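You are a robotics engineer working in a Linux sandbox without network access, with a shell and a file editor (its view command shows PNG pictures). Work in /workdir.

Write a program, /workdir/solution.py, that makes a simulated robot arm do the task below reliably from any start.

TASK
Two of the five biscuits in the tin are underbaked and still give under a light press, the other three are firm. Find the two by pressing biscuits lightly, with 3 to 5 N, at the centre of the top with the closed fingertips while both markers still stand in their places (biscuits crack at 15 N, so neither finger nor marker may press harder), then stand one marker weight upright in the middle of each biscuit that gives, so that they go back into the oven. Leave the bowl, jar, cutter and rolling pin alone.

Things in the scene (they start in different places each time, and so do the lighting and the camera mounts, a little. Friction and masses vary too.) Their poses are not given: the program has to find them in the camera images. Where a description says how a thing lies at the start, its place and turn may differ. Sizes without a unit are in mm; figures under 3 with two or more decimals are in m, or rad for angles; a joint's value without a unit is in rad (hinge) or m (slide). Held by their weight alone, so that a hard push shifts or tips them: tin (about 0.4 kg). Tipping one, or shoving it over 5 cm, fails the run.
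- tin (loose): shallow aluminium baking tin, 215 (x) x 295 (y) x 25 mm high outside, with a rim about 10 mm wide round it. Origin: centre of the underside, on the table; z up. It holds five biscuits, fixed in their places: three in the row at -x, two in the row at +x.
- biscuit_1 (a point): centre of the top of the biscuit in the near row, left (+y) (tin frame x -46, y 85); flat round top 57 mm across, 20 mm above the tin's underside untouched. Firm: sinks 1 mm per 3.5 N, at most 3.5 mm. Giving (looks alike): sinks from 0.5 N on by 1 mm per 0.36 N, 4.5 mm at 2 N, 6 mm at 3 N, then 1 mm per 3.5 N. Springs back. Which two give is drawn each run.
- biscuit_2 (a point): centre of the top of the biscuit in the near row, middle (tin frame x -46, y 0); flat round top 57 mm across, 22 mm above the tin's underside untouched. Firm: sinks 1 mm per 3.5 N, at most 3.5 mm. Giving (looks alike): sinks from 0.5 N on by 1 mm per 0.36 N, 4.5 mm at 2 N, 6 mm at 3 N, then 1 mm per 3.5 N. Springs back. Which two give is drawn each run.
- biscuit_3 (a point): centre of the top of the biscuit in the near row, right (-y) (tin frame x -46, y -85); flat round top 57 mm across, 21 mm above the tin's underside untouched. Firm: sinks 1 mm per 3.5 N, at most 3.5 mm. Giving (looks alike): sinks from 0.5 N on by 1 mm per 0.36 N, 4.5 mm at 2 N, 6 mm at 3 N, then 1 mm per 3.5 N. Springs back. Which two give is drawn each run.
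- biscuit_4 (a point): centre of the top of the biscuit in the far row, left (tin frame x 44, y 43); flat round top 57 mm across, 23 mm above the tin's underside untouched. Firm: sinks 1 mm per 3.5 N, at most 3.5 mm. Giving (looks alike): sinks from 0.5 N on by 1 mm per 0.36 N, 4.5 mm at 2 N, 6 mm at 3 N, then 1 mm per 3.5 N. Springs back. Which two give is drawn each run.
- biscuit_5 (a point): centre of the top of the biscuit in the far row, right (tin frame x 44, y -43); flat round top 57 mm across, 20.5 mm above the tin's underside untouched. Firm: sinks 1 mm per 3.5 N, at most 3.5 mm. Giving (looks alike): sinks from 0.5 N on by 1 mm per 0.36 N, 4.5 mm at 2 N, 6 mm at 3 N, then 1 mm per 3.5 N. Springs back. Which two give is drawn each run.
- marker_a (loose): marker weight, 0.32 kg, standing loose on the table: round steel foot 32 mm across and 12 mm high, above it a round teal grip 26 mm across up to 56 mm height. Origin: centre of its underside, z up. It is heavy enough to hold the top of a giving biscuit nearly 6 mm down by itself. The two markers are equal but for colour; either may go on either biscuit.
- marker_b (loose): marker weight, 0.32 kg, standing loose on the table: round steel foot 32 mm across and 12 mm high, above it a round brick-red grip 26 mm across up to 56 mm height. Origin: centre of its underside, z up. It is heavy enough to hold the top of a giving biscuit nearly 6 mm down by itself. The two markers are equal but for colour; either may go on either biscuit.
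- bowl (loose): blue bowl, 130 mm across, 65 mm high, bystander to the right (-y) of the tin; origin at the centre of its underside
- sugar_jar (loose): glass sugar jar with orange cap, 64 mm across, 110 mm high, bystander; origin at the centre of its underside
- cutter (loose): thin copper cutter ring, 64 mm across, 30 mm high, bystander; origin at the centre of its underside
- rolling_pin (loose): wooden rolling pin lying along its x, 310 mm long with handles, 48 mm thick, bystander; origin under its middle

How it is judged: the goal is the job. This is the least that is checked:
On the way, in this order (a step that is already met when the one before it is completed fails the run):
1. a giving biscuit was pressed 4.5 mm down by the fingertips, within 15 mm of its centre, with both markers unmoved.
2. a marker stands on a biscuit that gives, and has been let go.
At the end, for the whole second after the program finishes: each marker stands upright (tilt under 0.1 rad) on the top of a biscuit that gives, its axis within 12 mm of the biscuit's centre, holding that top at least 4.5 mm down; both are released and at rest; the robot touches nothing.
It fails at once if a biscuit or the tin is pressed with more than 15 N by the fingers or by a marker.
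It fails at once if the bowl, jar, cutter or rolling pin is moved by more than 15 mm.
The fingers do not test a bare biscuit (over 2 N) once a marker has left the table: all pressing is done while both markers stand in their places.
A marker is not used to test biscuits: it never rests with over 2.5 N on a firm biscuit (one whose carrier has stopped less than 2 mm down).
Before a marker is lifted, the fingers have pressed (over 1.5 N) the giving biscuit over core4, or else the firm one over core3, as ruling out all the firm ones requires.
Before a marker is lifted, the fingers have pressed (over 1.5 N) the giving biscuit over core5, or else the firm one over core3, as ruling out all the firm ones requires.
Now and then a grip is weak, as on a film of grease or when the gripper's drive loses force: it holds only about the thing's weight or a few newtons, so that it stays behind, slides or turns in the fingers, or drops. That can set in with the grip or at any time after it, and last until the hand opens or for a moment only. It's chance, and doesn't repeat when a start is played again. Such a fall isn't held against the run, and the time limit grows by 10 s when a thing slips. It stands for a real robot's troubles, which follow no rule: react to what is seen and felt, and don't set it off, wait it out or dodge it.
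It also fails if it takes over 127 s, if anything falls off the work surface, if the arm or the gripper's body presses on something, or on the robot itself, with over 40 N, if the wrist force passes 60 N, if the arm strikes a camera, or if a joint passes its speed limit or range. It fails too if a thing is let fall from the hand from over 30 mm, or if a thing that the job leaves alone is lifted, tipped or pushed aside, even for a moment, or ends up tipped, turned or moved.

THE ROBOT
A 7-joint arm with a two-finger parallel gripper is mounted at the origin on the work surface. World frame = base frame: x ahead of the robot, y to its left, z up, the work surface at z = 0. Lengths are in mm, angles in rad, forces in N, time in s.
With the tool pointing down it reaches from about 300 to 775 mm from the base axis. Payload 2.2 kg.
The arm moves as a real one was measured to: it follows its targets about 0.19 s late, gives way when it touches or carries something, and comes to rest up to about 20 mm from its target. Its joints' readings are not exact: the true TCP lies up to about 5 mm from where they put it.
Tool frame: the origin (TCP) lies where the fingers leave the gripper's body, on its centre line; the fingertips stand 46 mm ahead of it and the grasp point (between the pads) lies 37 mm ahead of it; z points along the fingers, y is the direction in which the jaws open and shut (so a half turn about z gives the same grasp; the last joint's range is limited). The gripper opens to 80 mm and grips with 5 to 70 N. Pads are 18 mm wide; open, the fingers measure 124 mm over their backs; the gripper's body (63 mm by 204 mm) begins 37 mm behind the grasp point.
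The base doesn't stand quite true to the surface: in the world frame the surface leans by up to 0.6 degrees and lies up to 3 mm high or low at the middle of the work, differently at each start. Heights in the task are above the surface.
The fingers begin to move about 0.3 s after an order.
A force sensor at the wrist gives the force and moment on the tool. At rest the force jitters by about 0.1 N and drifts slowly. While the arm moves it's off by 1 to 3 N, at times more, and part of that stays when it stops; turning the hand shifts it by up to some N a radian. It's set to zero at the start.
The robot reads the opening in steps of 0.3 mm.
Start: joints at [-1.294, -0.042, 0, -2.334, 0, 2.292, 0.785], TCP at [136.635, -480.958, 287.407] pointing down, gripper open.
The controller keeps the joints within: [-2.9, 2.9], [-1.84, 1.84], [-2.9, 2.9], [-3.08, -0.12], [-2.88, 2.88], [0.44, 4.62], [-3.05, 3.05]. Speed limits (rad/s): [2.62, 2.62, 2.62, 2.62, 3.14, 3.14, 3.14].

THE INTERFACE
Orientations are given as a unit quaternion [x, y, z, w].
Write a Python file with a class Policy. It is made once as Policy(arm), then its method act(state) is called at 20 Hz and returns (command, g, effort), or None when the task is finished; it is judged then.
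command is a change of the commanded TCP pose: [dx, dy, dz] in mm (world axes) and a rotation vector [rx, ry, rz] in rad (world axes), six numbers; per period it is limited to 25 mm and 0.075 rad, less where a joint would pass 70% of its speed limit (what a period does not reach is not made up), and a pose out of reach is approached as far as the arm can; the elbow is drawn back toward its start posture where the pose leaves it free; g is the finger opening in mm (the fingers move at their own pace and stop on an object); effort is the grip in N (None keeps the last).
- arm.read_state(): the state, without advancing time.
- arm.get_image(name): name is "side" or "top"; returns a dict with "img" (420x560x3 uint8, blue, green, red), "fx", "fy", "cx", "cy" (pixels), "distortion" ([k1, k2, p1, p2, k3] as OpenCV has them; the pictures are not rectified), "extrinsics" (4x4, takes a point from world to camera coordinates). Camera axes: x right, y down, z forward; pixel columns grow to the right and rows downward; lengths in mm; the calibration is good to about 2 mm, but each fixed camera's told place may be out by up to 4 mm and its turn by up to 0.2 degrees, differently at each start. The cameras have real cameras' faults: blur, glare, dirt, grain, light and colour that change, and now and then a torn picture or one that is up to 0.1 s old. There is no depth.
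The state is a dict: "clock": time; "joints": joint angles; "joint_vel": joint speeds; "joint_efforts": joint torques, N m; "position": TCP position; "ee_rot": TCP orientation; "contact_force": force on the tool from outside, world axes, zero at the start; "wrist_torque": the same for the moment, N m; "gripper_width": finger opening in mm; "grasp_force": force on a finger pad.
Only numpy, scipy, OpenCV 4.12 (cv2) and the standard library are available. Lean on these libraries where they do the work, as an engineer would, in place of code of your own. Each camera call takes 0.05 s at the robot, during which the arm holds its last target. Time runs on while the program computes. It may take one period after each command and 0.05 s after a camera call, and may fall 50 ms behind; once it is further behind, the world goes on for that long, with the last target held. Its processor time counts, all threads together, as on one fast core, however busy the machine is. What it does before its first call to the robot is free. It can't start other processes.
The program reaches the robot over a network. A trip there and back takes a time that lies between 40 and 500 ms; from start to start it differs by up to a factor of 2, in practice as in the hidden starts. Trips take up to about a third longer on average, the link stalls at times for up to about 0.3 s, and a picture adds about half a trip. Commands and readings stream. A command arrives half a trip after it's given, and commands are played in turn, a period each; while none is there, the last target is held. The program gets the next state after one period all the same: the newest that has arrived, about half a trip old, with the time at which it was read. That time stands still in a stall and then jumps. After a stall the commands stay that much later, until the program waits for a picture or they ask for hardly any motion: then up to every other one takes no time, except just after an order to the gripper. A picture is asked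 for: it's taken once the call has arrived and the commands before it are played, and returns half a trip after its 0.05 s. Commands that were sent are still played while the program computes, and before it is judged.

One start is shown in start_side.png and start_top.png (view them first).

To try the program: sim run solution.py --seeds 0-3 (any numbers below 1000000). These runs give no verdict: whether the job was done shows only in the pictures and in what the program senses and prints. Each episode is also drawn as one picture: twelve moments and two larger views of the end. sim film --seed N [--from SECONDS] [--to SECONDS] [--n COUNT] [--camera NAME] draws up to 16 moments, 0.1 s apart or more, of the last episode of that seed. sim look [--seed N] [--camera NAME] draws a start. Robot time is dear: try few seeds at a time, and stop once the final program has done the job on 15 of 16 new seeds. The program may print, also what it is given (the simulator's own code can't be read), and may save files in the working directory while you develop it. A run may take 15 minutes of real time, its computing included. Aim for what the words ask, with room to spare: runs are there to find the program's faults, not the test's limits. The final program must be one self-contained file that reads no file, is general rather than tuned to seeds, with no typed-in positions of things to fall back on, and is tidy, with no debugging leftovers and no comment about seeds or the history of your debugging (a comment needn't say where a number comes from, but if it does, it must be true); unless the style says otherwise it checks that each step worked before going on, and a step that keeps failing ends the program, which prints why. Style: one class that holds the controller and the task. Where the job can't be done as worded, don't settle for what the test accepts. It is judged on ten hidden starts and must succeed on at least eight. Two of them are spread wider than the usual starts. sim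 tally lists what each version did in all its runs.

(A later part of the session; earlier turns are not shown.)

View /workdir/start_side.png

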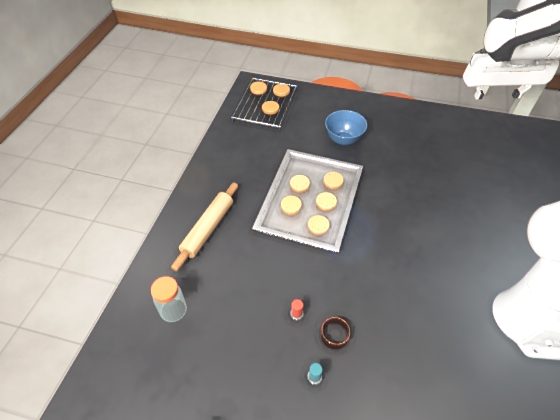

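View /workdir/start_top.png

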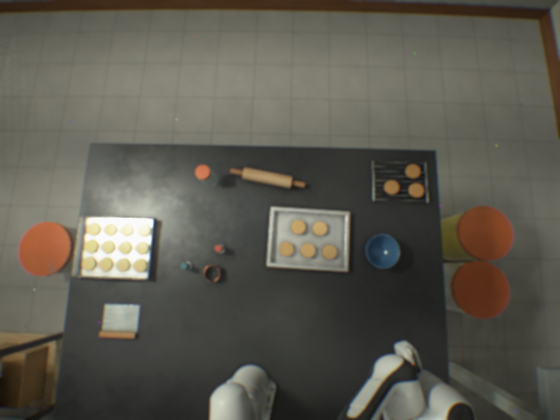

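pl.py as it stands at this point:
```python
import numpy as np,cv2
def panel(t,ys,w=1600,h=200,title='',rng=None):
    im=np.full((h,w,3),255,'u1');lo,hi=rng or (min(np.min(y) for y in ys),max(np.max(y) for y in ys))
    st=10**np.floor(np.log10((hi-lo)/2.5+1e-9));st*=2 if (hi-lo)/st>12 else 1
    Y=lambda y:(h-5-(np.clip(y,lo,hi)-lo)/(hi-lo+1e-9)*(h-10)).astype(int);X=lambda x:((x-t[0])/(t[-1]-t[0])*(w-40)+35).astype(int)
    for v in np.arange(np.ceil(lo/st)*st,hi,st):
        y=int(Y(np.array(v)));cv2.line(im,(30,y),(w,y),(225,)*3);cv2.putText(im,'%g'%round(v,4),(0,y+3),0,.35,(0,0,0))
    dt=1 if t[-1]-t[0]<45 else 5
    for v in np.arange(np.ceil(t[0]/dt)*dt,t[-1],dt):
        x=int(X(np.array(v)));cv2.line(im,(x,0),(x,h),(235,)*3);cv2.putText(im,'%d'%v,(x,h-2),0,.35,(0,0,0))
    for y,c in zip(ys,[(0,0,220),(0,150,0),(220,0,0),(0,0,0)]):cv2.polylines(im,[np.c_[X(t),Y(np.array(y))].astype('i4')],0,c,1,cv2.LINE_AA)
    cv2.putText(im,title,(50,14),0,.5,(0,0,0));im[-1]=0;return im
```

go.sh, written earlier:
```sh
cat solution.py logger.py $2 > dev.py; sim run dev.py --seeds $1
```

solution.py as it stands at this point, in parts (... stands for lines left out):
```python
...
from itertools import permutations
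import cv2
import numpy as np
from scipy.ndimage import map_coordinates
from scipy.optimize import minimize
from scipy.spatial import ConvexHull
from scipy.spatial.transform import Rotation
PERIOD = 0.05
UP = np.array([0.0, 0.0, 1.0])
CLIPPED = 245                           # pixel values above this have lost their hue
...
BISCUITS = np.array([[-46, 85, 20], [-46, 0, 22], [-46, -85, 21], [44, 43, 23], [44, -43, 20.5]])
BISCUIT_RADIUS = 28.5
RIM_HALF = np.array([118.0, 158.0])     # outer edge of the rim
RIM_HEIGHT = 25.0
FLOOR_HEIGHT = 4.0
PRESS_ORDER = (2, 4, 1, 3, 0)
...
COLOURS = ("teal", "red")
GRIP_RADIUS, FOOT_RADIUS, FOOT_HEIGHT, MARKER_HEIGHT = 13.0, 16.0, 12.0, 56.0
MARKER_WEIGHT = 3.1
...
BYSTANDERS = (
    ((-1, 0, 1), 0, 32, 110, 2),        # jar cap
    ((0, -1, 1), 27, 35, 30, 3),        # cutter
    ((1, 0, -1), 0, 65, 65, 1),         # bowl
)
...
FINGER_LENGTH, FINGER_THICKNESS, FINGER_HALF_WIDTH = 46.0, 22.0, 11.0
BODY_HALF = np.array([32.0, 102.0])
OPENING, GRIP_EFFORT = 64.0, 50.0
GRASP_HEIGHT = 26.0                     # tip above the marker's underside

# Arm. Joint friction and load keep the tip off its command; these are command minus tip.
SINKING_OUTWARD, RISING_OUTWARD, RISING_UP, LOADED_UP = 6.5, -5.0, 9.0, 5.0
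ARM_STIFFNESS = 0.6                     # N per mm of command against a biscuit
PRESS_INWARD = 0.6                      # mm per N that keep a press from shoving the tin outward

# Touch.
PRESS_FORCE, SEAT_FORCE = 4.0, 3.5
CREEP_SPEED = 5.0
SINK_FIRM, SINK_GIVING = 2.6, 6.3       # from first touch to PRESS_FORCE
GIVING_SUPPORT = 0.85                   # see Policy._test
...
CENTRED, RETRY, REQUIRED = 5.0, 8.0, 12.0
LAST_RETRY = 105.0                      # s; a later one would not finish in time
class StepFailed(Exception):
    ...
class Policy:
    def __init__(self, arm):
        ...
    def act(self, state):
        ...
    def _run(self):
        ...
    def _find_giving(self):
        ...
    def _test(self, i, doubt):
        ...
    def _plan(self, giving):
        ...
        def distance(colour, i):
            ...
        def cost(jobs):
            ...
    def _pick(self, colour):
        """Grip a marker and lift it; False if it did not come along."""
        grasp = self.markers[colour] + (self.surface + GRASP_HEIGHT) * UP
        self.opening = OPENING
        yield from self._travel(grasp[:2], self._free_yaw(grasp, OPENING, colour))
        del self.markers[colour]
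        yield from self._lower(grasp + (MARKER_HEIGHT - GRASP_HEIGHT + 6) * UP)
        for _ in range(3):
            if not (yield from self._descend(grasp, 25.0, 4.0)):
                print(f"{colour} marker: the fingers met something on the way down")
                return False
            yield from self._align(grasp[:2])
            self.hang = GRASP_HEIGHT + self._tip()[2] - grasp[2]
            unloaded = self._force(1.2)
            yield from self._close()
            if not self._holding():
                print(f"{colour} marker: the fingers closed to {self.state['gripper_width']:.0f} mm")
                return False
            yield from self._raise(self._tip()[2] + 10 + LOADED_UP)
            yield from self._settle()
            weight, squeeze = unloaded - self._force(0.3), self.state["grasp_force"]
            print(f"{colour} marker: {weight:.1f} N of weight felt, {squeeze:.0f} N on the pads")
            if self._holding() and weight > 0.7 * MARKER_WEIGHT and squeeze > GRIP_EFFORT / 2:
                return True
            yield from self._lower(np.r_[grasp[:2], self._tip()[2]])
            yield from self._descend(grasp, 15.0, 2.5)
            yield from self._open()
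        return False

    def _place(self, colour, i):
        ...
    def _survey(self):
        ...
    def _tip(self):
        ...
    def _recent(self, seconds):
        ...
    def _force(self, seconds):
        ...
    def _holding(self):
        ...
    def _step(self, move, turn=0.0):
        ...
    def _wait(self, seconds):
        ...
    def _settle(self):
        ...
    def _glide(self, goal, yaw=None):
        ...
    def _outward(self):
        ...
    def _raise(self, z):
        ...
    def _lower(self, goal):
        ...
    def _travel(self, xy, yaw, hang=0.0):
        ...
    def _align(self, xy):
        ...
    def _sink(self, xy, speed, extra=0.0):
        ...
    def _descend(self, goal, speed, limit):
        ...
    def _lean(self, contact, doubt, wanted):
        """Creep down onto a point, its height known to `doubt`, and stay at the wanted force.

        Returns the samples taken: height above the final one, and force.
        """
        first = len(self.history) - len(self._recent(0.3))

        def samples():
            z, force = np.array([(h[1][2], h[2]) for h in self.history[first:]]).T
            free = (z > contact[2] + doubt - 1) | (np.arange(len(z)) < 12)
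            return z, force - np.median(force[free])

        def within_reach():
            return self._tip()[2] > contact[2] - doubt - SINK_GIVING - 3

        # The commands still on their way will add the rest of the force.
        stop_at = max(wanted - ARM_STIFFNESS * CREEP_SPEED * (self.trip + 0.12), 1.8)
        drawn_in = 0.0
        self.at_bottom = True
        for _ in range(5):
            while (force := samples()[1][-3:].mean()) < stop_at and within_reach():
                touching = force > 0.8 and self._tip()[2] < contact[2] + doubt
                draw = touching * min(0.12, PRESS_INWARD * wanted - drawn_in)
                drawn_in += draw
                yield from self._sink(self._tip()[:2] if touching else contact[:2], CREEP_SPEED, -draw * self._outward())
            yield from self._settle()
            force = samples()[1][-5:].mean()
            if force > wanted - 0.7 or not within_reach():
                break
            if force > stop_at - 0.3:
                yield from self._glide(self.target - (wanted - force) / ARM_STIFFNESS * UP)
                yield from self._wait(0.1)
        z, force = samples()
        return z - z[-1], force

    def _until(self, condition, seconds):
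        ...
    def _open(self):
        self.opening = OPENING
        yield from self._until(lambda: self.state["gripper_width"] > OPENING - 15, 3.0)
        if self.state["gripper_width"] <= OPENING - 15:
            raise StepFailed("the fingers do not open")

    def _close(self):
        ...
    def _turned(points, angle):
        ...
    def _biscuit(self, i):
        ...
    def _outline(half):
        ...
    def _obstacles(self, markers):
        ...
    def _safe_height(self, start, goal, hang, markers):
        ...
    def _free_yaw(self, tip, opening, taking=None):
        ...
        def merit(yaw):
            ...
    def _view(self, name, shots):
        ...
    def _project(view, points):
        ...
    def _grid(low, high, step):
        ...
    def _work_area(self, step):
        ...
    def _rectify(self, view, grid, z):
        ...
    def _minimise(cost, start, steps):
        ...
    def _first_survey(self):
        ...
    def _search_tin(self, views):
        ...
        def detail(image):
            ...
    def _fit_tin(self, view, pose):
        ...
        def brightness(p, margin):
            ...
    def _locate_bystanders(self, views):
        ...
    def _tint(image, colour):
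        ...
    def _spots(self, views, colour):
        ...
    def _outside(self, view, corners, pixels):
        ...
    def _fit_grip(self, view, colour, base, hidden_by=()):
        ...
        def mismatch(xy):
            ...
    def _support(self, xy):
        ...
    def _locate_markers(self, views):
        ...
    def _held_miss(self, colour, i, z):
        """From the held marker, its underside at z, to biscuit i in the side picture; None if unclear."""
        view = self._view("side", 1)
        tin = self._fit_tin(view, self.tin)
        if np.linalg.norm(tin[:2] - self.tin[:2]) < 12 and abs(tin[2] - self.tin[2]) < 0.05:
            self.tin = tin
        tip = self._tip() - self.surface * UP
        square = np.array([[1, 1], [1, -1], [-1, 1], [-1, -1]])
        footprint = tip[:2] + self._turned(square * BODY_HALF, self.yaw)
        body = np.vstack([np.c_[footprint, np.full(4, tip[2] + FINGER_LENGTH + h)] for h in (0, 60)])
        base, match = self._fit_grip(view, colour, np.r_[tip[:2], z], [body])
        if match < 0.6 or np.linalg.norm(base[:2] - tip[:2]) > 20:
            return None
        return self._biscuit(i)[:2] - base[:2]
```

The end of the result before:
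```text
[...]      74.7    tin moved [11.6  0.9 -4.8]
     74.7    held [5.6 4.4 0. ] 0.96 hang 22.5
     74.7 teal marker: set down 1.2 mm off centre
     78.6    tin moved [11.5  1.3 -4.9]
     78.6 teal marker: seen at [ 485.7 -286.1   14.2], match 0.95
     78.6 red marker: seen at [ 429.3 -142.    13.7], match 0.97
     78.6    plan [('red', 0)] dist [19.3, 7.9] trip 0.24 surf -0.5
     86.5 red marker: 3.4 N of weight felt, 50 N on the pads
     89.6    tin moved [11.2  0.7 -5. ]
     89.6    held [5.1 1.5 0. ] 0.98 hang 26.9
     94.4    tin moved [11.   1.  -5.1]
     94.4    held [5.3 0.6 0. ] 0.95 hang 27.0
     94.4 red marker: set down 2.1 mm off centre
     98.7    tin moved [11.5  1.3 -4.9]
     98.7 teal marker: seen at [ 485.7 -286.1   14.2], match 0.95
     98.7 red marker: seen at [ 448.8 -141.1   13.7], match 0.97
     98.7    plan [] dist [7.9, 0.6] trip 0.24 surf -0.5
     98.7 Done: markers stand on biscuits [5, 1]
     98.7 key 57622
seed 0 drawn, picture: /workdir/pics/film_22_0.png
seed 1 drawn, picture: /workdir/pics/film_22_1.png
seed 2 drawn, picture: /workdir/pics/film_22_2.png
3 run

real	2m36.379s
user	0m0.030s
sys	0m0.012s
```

```bash
cd /workdir; cat > p5.py <<'E'
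from pl import *
import pickle,sys
o=[]
for arg in sys.argv[1:]:
    key,r=arg.split(':')
    d=pickle.load(open('data/r%s.pkl'%key,'rb'));L=d['L']
    t=np.array([l[0]['clock'] for l in L]);C=np.array([l[1] for l in L]);P=np.array([l[2] for l in L]);F=np.array([l[0]['contact_force'] for l in L])
    a,b=map(float,r.split('-'));k=(t>a)&(t<b);t,C,P,F=t[k],C[k],P[k],F[k]
    u=P[:,:2]/np.linalg.norm(P[:,:2],axis=1)[:,None];v=np.c_[-u[:,1],u[:,0]]
    f=lambda X:np.c_[(X[:,:2]*u).sum(1),(X[:,:2]*v).sum(1),X[:,2]].T
    R=np.linalg.norm(P[:,:2],axis=1)
    o+=[panel(t,[C[:,2],P[:,2],R%20+10],rng=(5,50),title='z cmd/pos, r mod 20',h=300),panel(t,f(C-P),rng=(-14,14),title='err rad,tan,z',h=220),panel(t,f(F-np.r_[np.median(F[P[:,2]>30,:2],0),0]),rng=(-4,5),title='F',h=260)]
cv2.imwrite('m.png',np.vstack(o))
E
python3 p5.py 57622:5.5-26 56503:5.5-26
```

View /workdir/m.png

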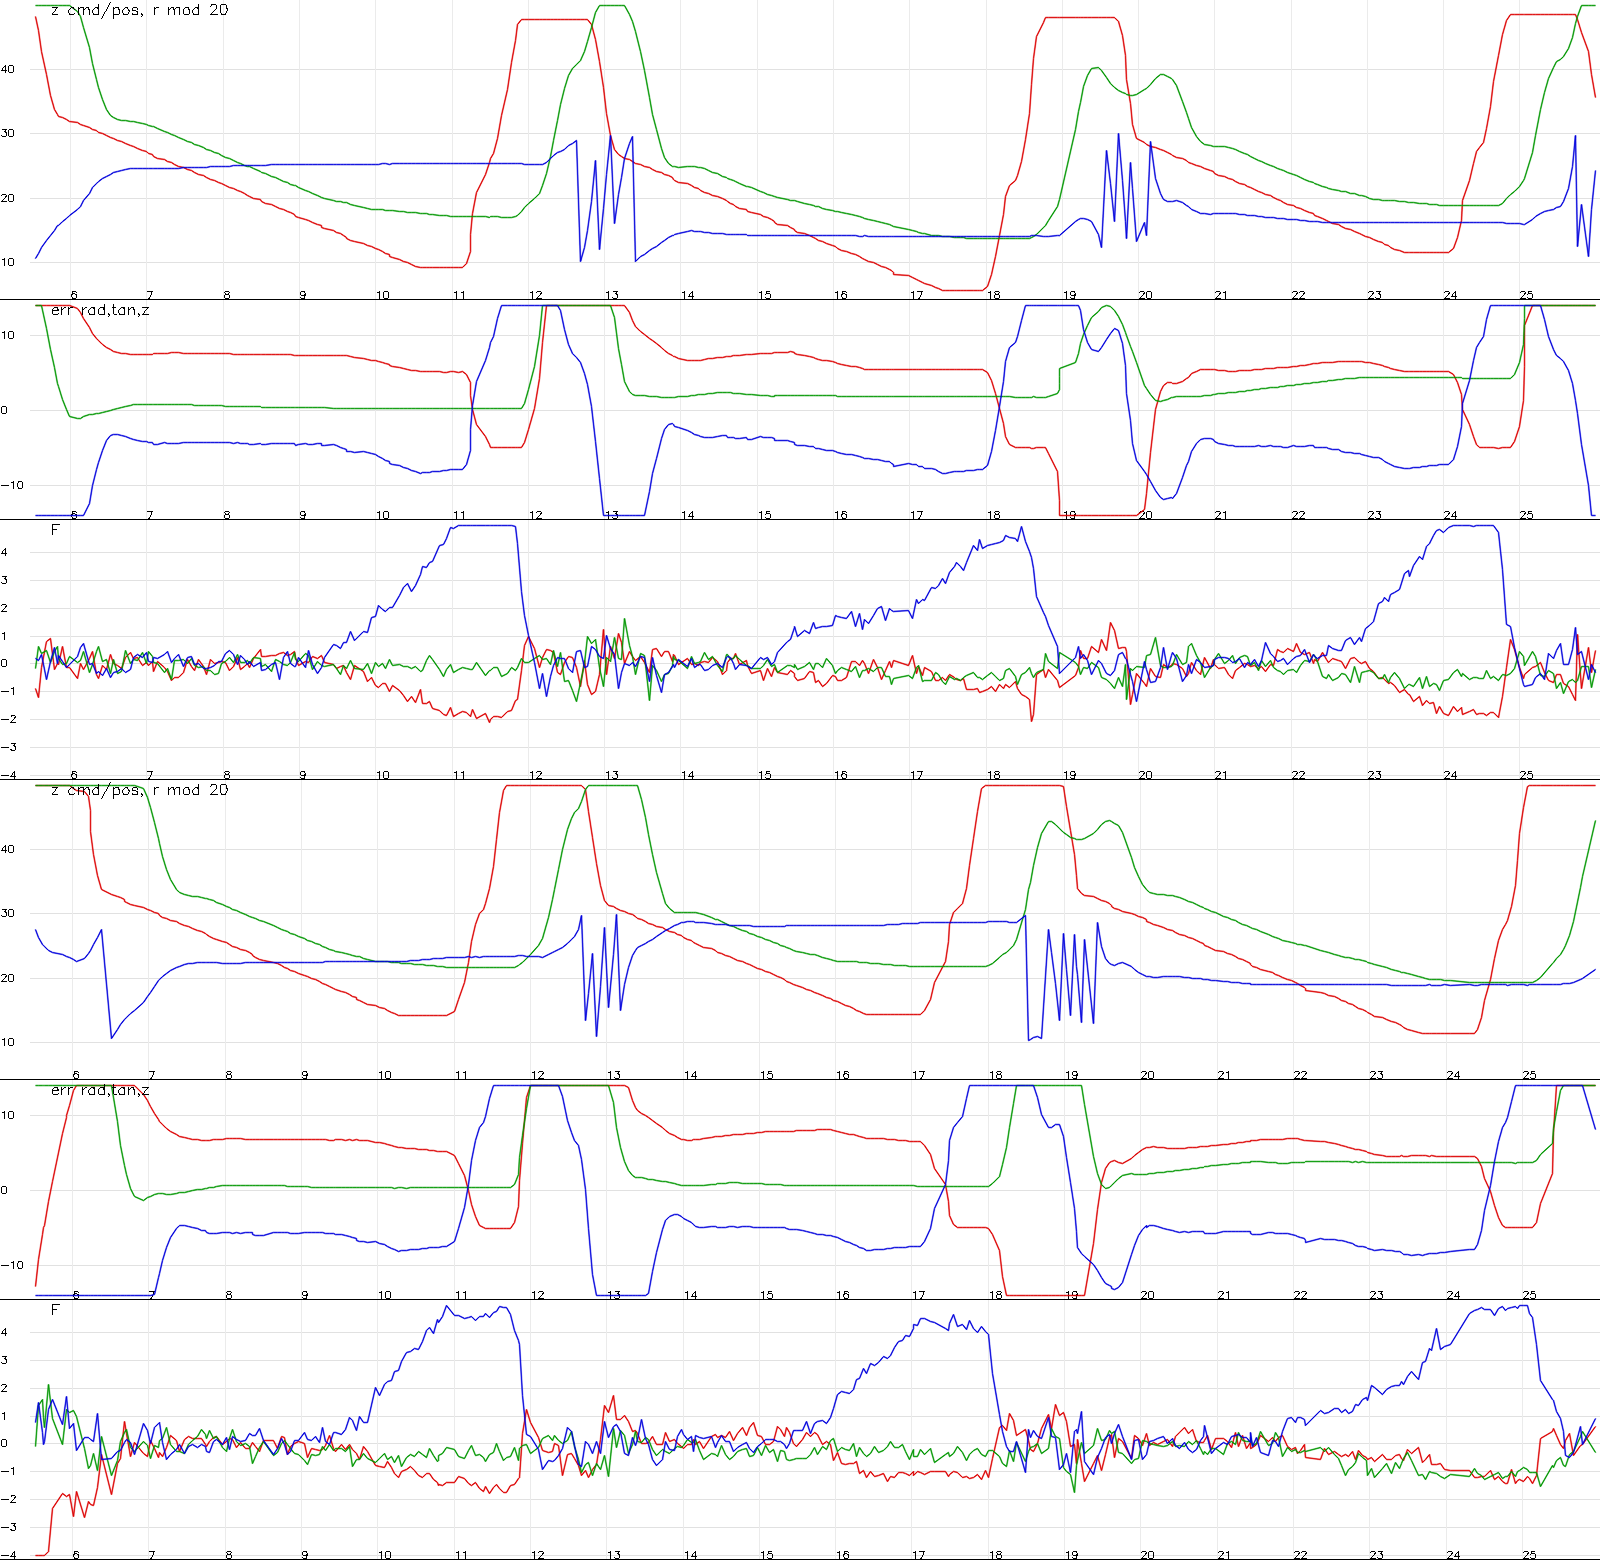

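```bash
cd /workdir; python3 p5.py 57622:28-52 56503:28-52; sim film --seed 2 --from 36.5 --to 40.5 --n 16 --camera side
```

View /workdir/m.png

View /workdir/pics/film_22_2.png

```text
picture: /workdir/pics/part_4_2.png
```

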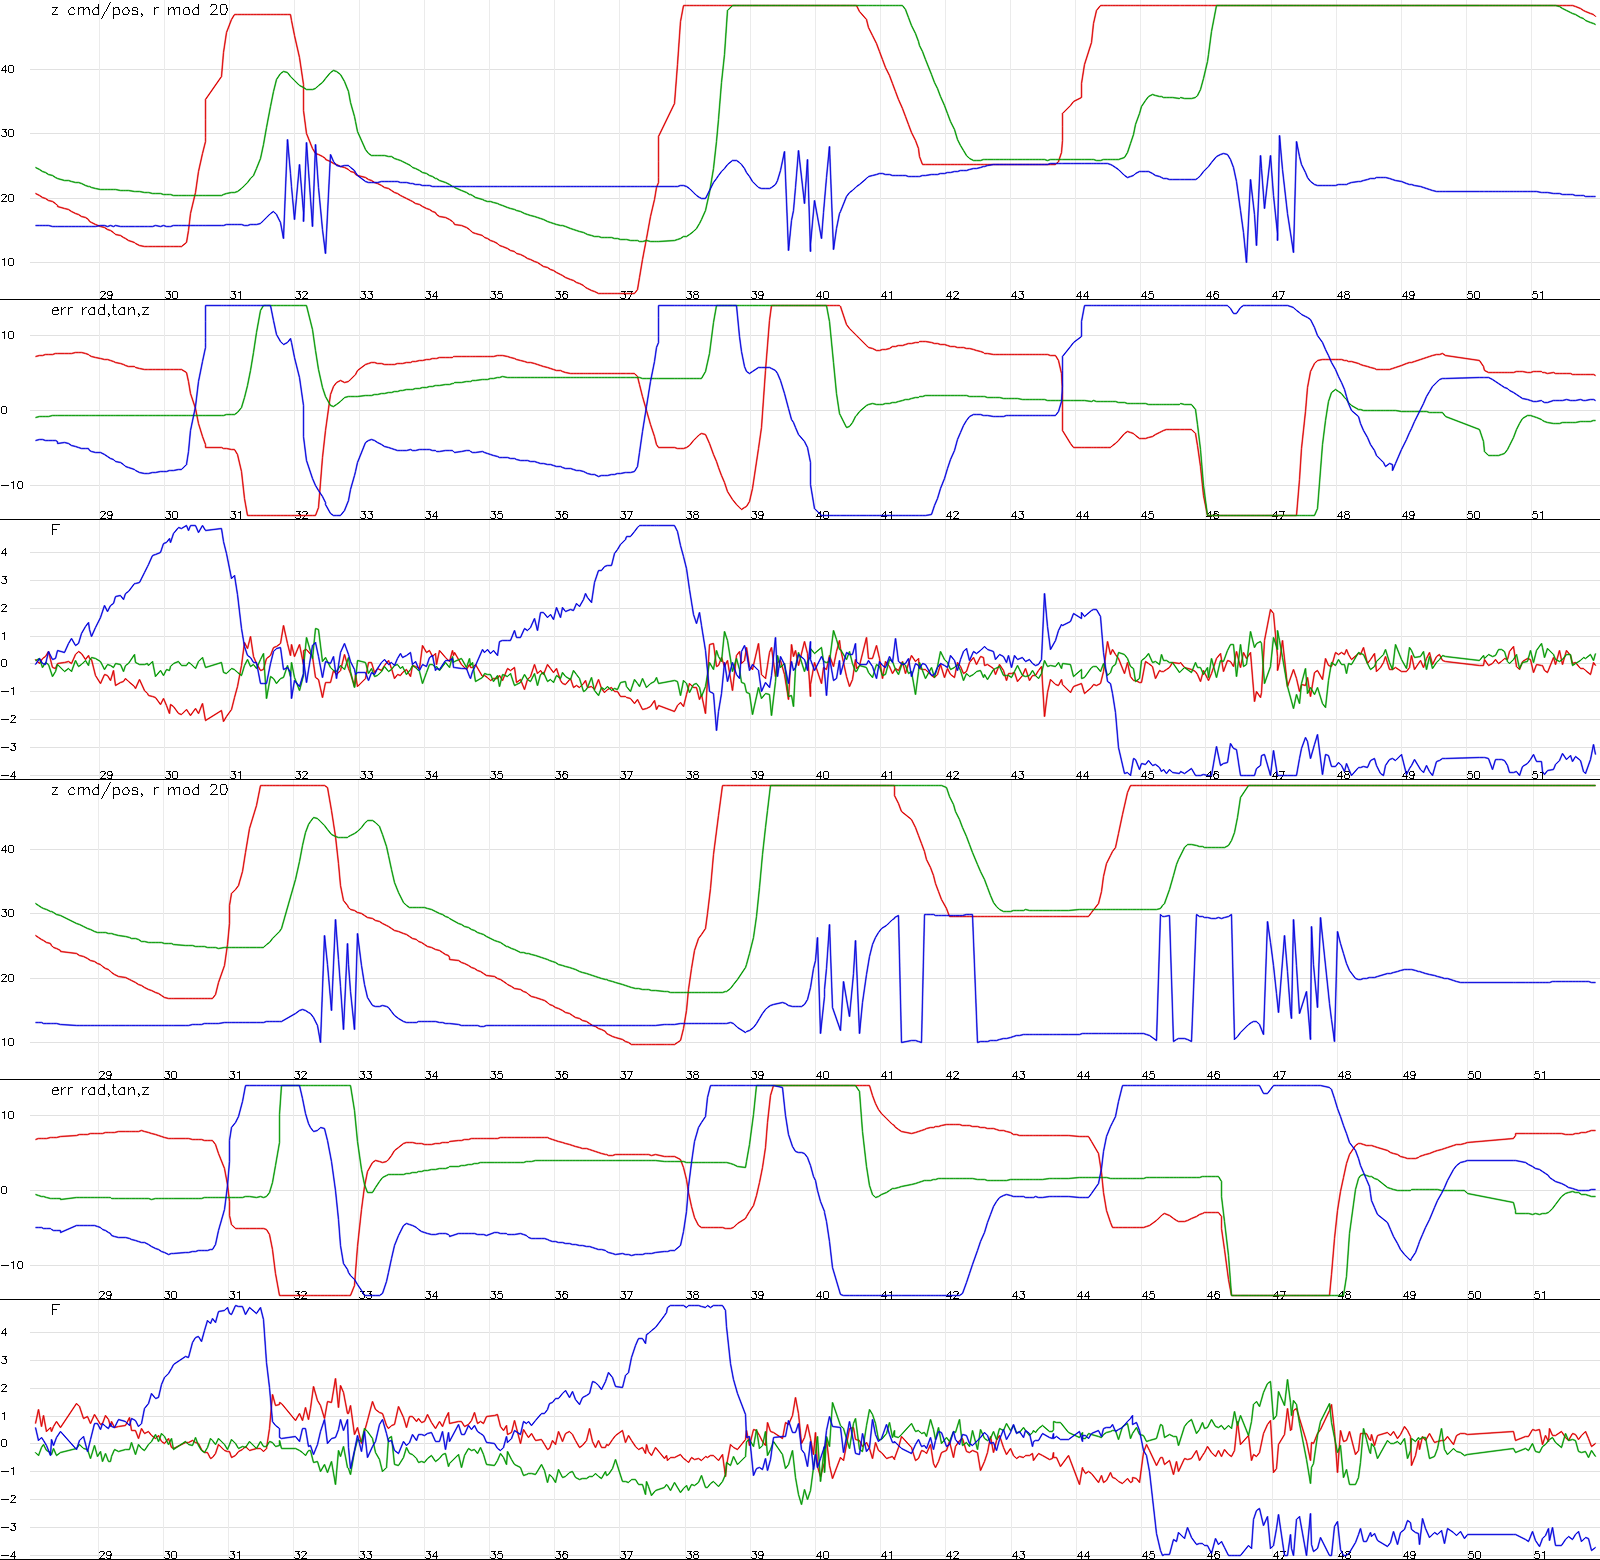

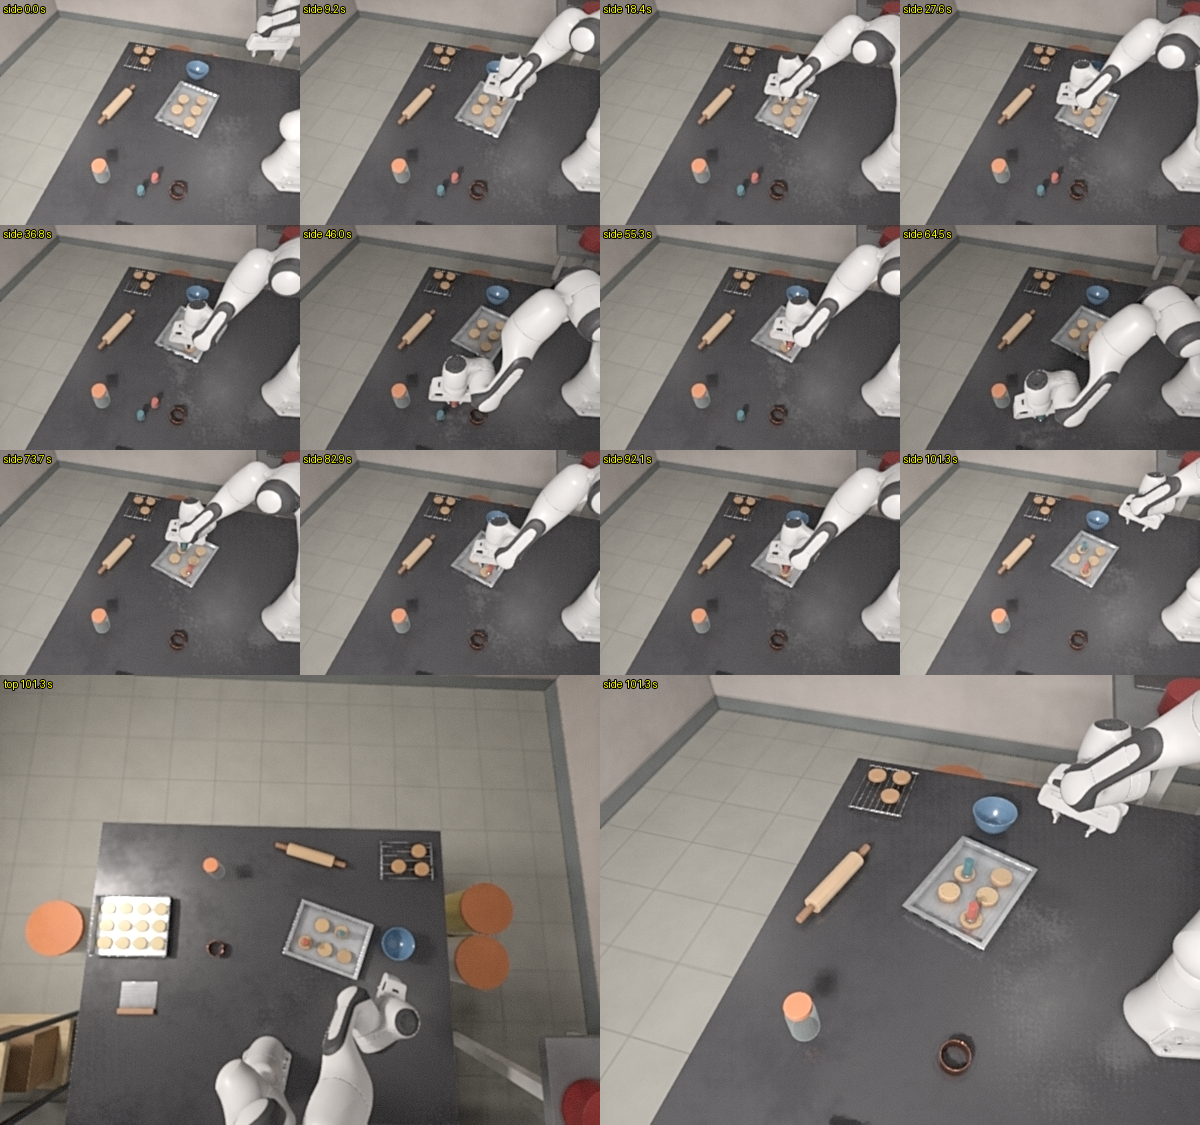

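```bash
cd /workdir; cat > ed.py <<'E'
class Ed:
    def __init__(s,f='solution.py'):s.f=f;s.s=open(f).read()
    def rep(s,a,b):
        assert s.s.count(a)==1,(s.s.count(a),a)
        s.s=s.s.replace(a,b)
    def between(s,a,b,new):
        i=s.s.index(a);j=s.s.index(b,i);s.s=s.s[:i]+new+s.s[j:]
    def save(s):open(s.f,'w').write(s.s)
E
python3 - <<'E'
from ed import Ed
e=Ed()
e.rep('''        self.opening = OPENING
        yield from self._travel(grasp[:2]''','''        yield from self._raise(self.surface + RIM_HEIGHT + 15)     # opening on a biscuit would drag the tin
        self.opening = OPENING
        yield from self._travel(grasp[:2]''')
e.rep('''ARM_STIFFNESS = 0.6                     # N per mm of command against a biscuit
''','''ARM_STIFFNESS = (400, 700), (0.8, 0.55)  # by reach, N per mm of command against a biscuit
ARM_DELAY = 0.19
''')
e.rep('''        stop_at = max(wanted - ARM_STIFFNESS * CREEP_SPEED * (self.trip + 0.12), 1.8)''','''        stiffness = np.interp(np.linalg.norm(contact[:2]), *ARM_STIFFNESS)
        stop_at = max(wanted - stiffness * CREEP_SPEED * (self.trip + ARM_DELAY), 2.1)''')
e.rep("(wanted - force) / ARM_STIFFNESS","(wanted - force) / stiffness")
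e.rep("< 12 and abs(tin[2] - self.tin[2]) < 0.05","< 25 and abs(tin[2] - self.tin[2]) < 0.15")
e.save()
E
time bash go.sh 2-9 | grep -v "seen at\|drawn"
```

```text
seed 2: ran (87.37 s, 0.99 s of it while the program computed)
  peaks (forces smoothed over 0.04 s; joint_speed as a share of its limit): {'wrist_N': 5.29, 'joint_speed': 0.34}
  printed:
     10.9 biscuit 3: pressed with 4.2 N, 0.0 N on the way, 0.2 mm off centre
     17.7 biscuit 5: pressed with 3.7 N, 1.7 N on the way, 0.9 mm off centre
     23.7 biscuit 2: pressed with 4.5 N, 0.3 N on the way, 1.7 mm off centre
     29.6 biscuit 4: pressed with 4.0 N, 0.1 N on the way, 0.7 mm off centre
     36.4 biscuit 1: pressed with 4.3 N, 1.3 N on the way, 1.6 mm off centre
     36.4    plan [('red', 0), ('teal', 4)] dist [424.2, 348.5] trip 0.24 surf -0.4
     44.8 red marker: 3.4 N of weight felt, 50 N on the pads
     49.1    tin moved [-0.1  0.4 -0.2]
     49.1    held [4.9 3.5 0. ] 0.98 hang 26.3
     54.4    tin moved [-0.9  0.3 -0.3]
     54.4    held [5.  5.3 0. ] 0.97 hang 23.9
     54.4 red marker: set down 2.0 mm off centre
     63.8 teal marker: 0.6 N of weight felt, 7 N on the pads
     69.8 teal marker: 2.9 N of weight felt, 50 N on the pads
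     75.2    tin moved [0.3 0.  0.2]
     75.2    held [6.1 1.7 0. ] 0.96 hang 26.2
     80.8    tin moved [0.3 0.1 0.1]
     80.8    held [5.7 4.7 0. ] 0.96 hang 22.4
     80.8 teal marker: set down 2.6 mm off centre
     84.8    tin moved [ 0.  -0.1 -0. ]
     84.8    plan [] dist [2.2, 5.0] trip 0.24 surf -0.4
     84.8 Done: markers stand on biscuits [5, 1]
     84.8 key 57622
seed 3: ran (82.96 s, 1.03 s of it while the program computed)
  peaks (forces smoothed over 0.04 s; joint_speed as a share of its limit): {'wrist_N': 4.84, 'joint_speed': 0.33}
  printed:
     11.7 biscuit 3: pressed with 3.7 N, 0.3 N on the way, 0.8 mm off centre
     17.6 biscuit 5: pressed with 3.6 N, 0.3 N on the way, 1.1 mm off centre
     24.5 biscuit 2: pressed with 3.6 N, 1.6 N on the way, 2.0 mm off centre
     31.8 biscuit 4: pressed with 4.0 N, 1.7 N on the way, 0.4 mm off centre
     31.8    plan [('red', 1), ('teal', 3)] dist [390.8, 284.9] trip 0.36 surf 0.3
     39.9 red marker: 2.1 N of weight felt, 21 N on the pads
     46.3 red marker: 3.3 N of weight felt, 50 N on the pads
     50.6    tin moved [-0.3  0.7  0.1]
     50.6    held [-0.5  2.7  0. ] 0.98 hang 26.3
     56.0    tin moved [-0.3  0.8  0.1]
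     56.0    held [-0.9  3.2  0. ] 0.99 hang 26.7
     56.0 red marker: set down 0.9 mm off centre
     66.3 teal marker: 3.5 N of weight felt, 50 N on the pads
     70.8    tin moved [-0.1  0.8  0.2]
     70.8    held [-0.2  1.5  0. ] 0.96 hang 26.0
     75.5    tin moved [-0.2  0.8  0.1]
     75.5    held [0.2 0.5 0. ] 0.95 hang 27.9
     75.5 teal marker: set down 0.6 mm off centre
     79.9    tin moved [-0.1 -0.2  0.1]
     79.9    plan [] dist [1.7, 3.0] trip 0.36 surf 0.3
     79.9 Done: markers stand on biscuits [2, 4]
     79.9 key 55198
seed 4: ran (94.98 s, 1.44 s of it while the program computed)
  peaks (forces smoothed over 0.04 s; joint_speed as a share of its limit): {'wrist_N': 4.24, 'joint_speed': 0.26}
  printed:
     11.4 biscuit 3: pressed with 3.4 N, 1.6 N on the way, 0.3 mm off centre
     18.6 biscuit 5: pressed with 3.9 N, 1.4 N on the way, 1.1 mm off centre
     18.6    plan [('teal', 4), ('red', 2)] dist [389.1, 301.0] trip 0.40 surf 5.1
     27.2 teal marker: 3.0 N of weight felt, 50 N on the pads
     31.7    tin moved [0.2 0.4 0. ]
     31.7    held [ 0.6 -4.   0. ] 0.64 hang 25.5
     36.8    tin moved [0.3 0.5 0. ]
     36.8    held [  3.4 -16.    0. ] 0.75 hang 26.6
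     36.8 teal marker: set down 12.9 mm off centre
     40.1    tin moved [0.3 0.4 0. ]
     40.1    held [ 1.2 -4.6  0. ] 0.63 hang 26.6
     45.4    tin moved [0.3 0.5 0. ]
     45.4    held [ 2.8 -4.8  0. ] 0.69 hang 26.5
     45.4 teal marker: set down 2.2 mm off centre
     55.8 red marker: 3.7 N of weight felt, 50 N on the pads
     60.3    tin moved [0.2 0.5 0. ]
     60.3    held [-1.9 -0.8  0. ] 0.95 hang 26.8
     65.3    tin moved [ 0.1  0.4 -0.1]
     65.3    held [-2.6 -1.8  0. ] 0.94 hang 27.7
     65.3 red marker: set down 1.2 mm off centre
     69.4    tin moved [ 0.  -0.1  0.1]
     69.4    plan [('teal', 4)] dist [11.3, 0.5] trip 0.40 surf 5.1
     78.5 teal marker: 3.3 N of weight felt, 50 N on the pads
     81.6    tin moved [0.3 0.5 0.1]
     81.6    held [-0.1 -6.4  0. ] 0.75 hang 25.9
     87.1    tin moved [0.4 0.5 0.2]
     87.1    held [ 1.3 -8.   0. ] 0.65 hang 25.8
     87.1 teal marker: set down 3.0 mm off centre
     91.6    tin moved [ 0.  -0.1  0.1]
     91.6    plan [] dist [0.5, 5.5] trip 0.40 surf 5.1
     91.6 Done: markers stand on biscuits [3, 5]
     91.6 key 55700
seed 5: ran (93.31 s, 1.08 s of it while the program computed)
  peaks (forces smoothed over 0.04 s; joint_speed as a share of its limit): {'wrist_N': 4.83, 'joint_speed': 0.36}
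  printed:
     11.2 biscuit 3: pressed with 4.3 N, 0.7 N on the way, 0.2 mm off centre
     17.3 biscuit 3: pressed with 4.4 N, 0.1 N on the way, 0.1 mm off centre
     24.0 biscuit 5: pressed with 3.7 N, 1.4 N on the way, 0.9 mm off centre
     30.1 biscuit 2: pressed with 4.1 N, 0.0 N on the way, 1.8 mm off centre
     36.0 biscuit 4: pressed with 3.7 N, 0.4 N on the way, 0.8 mm off centre
     42.8 biscuit 1: pressed with 3.5 N, 1.6 N on the way, 1.8 mm off centre
     42.8    plan [('teal', 0), ('red', 4)] dist [298.7, 276.2] trip 0.31 surf 1.2
     50.9 teal marker: 1.2 N of weight felt, 12 N on the pads
     57.3 teal marker: 4.3 N of weight felt, 50 N on the pads
     61.5    tin moved [ 0.1 -0.5  0.1]
     61.5    held [-0.8 -3.4  0. ] 0.92 hang 26.2
     67.1    tin moved [ 0.2 -0.4  0. ]
     67.1    held [-1.3 -1.3  0. ] 0.88 hang 23.2
     67.1 teal marker: set down 3.1 mm off centre
     76.4 red marker: 3.4 N of weight felt, 50 N on the pads
     80.8    tin moved [-0.  -0.4 -0. ]
     80.8    held [0.1 0.2 0. ] 0.97 hang 25.1
     86.3    tin moved [ 0.1 -0.4  0. ]
     86.3    held [-0.9  2.8  0. ] 0.96 hang 22.0
     86.3 red marker: set down 2.7 mm off centre
     90.4    tin moved [-0. -0. -0.]
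     90.4    plan [] dist [4.2, 4.4] trip 0.31 surf 1.2
     90.4 Done: markers stand on biscuits [5, 1]
     90.4 key 56724
seed 6: ran (70.98 s, 1.08 s of it while the program computed)
  peaks (forces smoothed over 0.04 s; joint_speed as a share of its limit): {'wrist_N': 4.65, 'joint_speed': 0.33}
  printed:
     12.2 biscuit 3: pressed with 4.1 N, 1.3 N on the way, 0.5 mm off centre
     18.7 biscuit 5: pressed with 3.7 N, -0.0 N on the way, 0.9 mm off centre
     25.5 biscuit 2: pressed with 3.9 N, 1.3 N on the way, 1.8 mm off centre
     25.5    plan [('teal', 2), ('red', 1)] dist [287.3, 322.6] trip 0.36 surf 4.6
     34.0 teal marker: 2.9 N of weight felt, 50 N on the pads
     39.2    tin moved [ 0.1  0.5 -0. ]
     39.2    held [-2.2 -4.9  0. ] 0.94 hang 24.8
     44.1    tin moved [ 0.2  0.6 -0. ]
     44.1    held [-2.4 -5.9  0. ] 0.94 hang 25.3
     44.1 teal marker: set down 1.7 mm off centre
     54.3 red marker: 3.0 N of weight felt, 50 N on the pads
     58.5    tin moved [0.2 0.5 0. ]
     58.5    held [-3.1  1.3  0. ] 0.96 hang 26.0
     63.6    tin moved [0.2 0.5 0. ]
     63.6    held [-3.3 -0.3  0. ] 0.96 hang 25.8
     63.6 red marker: set down 1.9 mm off centre
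     68.0    tin moved [ 0.1 -0.   0. ]
     68.0    plan [] dist [1.7, 0.7] trip 0.36 surf 4.6
     68.0 Done: markers stand on biscuits [3, 2]
     68.0 key 55285
seed 7: ran (79.23 s, 1.03 s of it while the program computed)
  peaks (forces smoothed over 0.04 s; joint_speed as a share of its limit): {'wrist_N': 4.8, 'joint_speed': 0.3}
  printed:
     12.9 biscuit 3: pressed with 3.9 N, 1.4 N on the way, 0.2 mm off centre
     18.9 biscuit 5: pressed with 3.8 N, -0.1 N on the way, 0.6 mm off centre
     25.0 biscuit 2: pressed with 4.1 N, -0.1 N on the way, 1.7 mm off centre
     32.0 biscuit 4: pressed with 4.1 N, 1.5 N on the way, 0.7 mm off centre
     32.0    plan [('teal', 3), ('red', 2)] dist [352.8, 352.9] trip 0.36 surf 2.6
     41.1 teal marker: 3.7 N of weight felt, 50 N on the pads
     46.2    tin moved [ 0.3 -0.  -0.1]
     46.2    held [ 0.6 -4.2  0. ] 0.88 hang 25.0
     52.1    tin moved [ 0.3  0.  -0.1]
     52.1    held [-0.  -1.9  0. ] 0.91 hang 22.4
     52.1 teal marker: set down 1.9 mm off centre
     61.8 red marker: 3.4 N of weight felt, 50 N on the pads
     66.5    tin moved [ 0.4  0.1 -0. ]
     66.5    held [-0.5  0.1  0. ] 0.98 hang 26.0
     72.1    tin moved [ 0.4  0.1 -0. ]
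     72.1    held [-0.7  3.3  0. ] 0.98 hang 22.8
     72.1 red marker: set down 2.7 mm off centre
     76.2    tin moved [ 0.2 -0.2  0. ]
     76.2    plan [] dist [3.0, 4.0] trip 0.36 surf 2.6
     76.2 Done: markers stand on biscuits [3, 4]
     76.2 key 56135
seed 8: ran (73.76 s, 1.05 s of it while the program computed)
  peaks (forces smoothed over 0.04 s; joint_speed as a share of its limit): {'wrist_N': 4.58, 'joint_speed': 0.51}
  printed:
     12.0 biscuit 3: pressed with 3.8 N, 1.4 N on the way, 0.3 mm off centre
     18.2 biscuit 5: pressed with 3.4 N, -0.0 N on the way, 0.9 mm off centre
     24.4 biscuit 2: pressed with 4.0 N, 0.0 N on the way, 1.8 mm off centre
     31.6 biscuit 4: pressed with 4.0 N, 1.6 N on the way, 0.7 mm off centre
     31.6    plan [('teal', 3), ('red', 2)] dist [186.7, 299.3] trip 0.32 surf 1.6
     39.4 teal marker: 3.3 N of weight felt, 50 N on the pads
     43.4    tin moved [0.7 0.9 0.1]
     43.4    held [-3.   0.8  0. ] 0.82 hang 26.0
     48.1    tin moved [-0.1  0.8 -0.3]
     48.1    held [-2.7 -0.3  0. ] 0.81 hang 27.1
     48.1 teal marker: set down 0.6 mm off centre
     57.9 red marker: 3.3 N of weight felt, 50 N on the pads
     62.4    tin moved [ 0.4  0.8 -0.1]
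     62.4    held [-2.6  4.2  0. ] 0.99 hang 27.5
     67.0    tin moved [ 0.4  0.8 -0.1]
     67.0    held [-2.9  4.   0. ] 0.99 hang 28.7
     67.0 red marker: set down 0.1 mm off centre
     70.9    tin moved [ 0.3  0.2 -0. ]
     70.9    plan [] dist [1.7, 2.3] trip 0.32 surf 1.6
     70.9 Done: markers stand on biscuits [3, 4]
     70.9 key 57412
seed 9: ran (81.33 s, 1.07 s of it while the program computed)
  peaks (forces smoothed over 0.04 s; joint_speed as a share of its limit): {'wrist_N': 4.99, 'joint_speed': 0.39}
  printed:
     11.4 biscuit 3: pressed with 3.6 N, 1.5 N on the way, 0.1 mm off centre
     17.7 biscuit 5: pressed with 4.4 N, 0.4 N on the way, 0.9 mm off centre
     23.9 biscuit 2: pressed with 4.3 N, 0.1 N on the way, 1.9 mm off centre
     30.2 biscuit 4: pressed with 4.3 N, 0.1 N on the way, 0.9 mm off centre
     37.0 biscuit 1: pressed with 3.4 N, 1.2 N on the way, 1.8 mm off centre
     37.0    plan [('red', 2), ('teal', 0)] dist [320.8, 302.0] trip 0.30 surf 1.2
     45.2 red marker: 3.5 N of weight felt, 50 N on the pads
     49.6    tin moved [ 0.1 -0.5  0. ]
     49.6    held [3.4 7.8 0. ] 0.98 hang 26.4
     54.5    tin moved [ 0.1 -0.5 -0. ]
     54.5    held [3.  5.9 0. ] 0.98 hang 28.4
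     54.5 red marker: set down 1.9 mm off centre
     64.5 teal marker: 3.4 N of weight felt, 50 N on the pads
     69.3    tin moved [-0.2 -0.4 -0. ]
     69.3    held [0.8 1.7 0. ] 0.96 hang 25.1
     74.0    tin moved [-0.4 -0.2 -0.1]
     74.0    held [ 0.6 -0.9  0. ] 0.95 hang 26.8
     74.0 teal marker: set down 2.4 mm off centre
     78.3    tin moved [ 0.1 -0.   0. ]
     78.3    plan [] dist [0.9, 1.7] trip 0.30 surf 1.2
     78.3 Done: markers stand on biscuits [3, 1]
     78.3 key 57738
8 run

real	3m56.148s
user	0m0.035s
sys	0m0.012s
```

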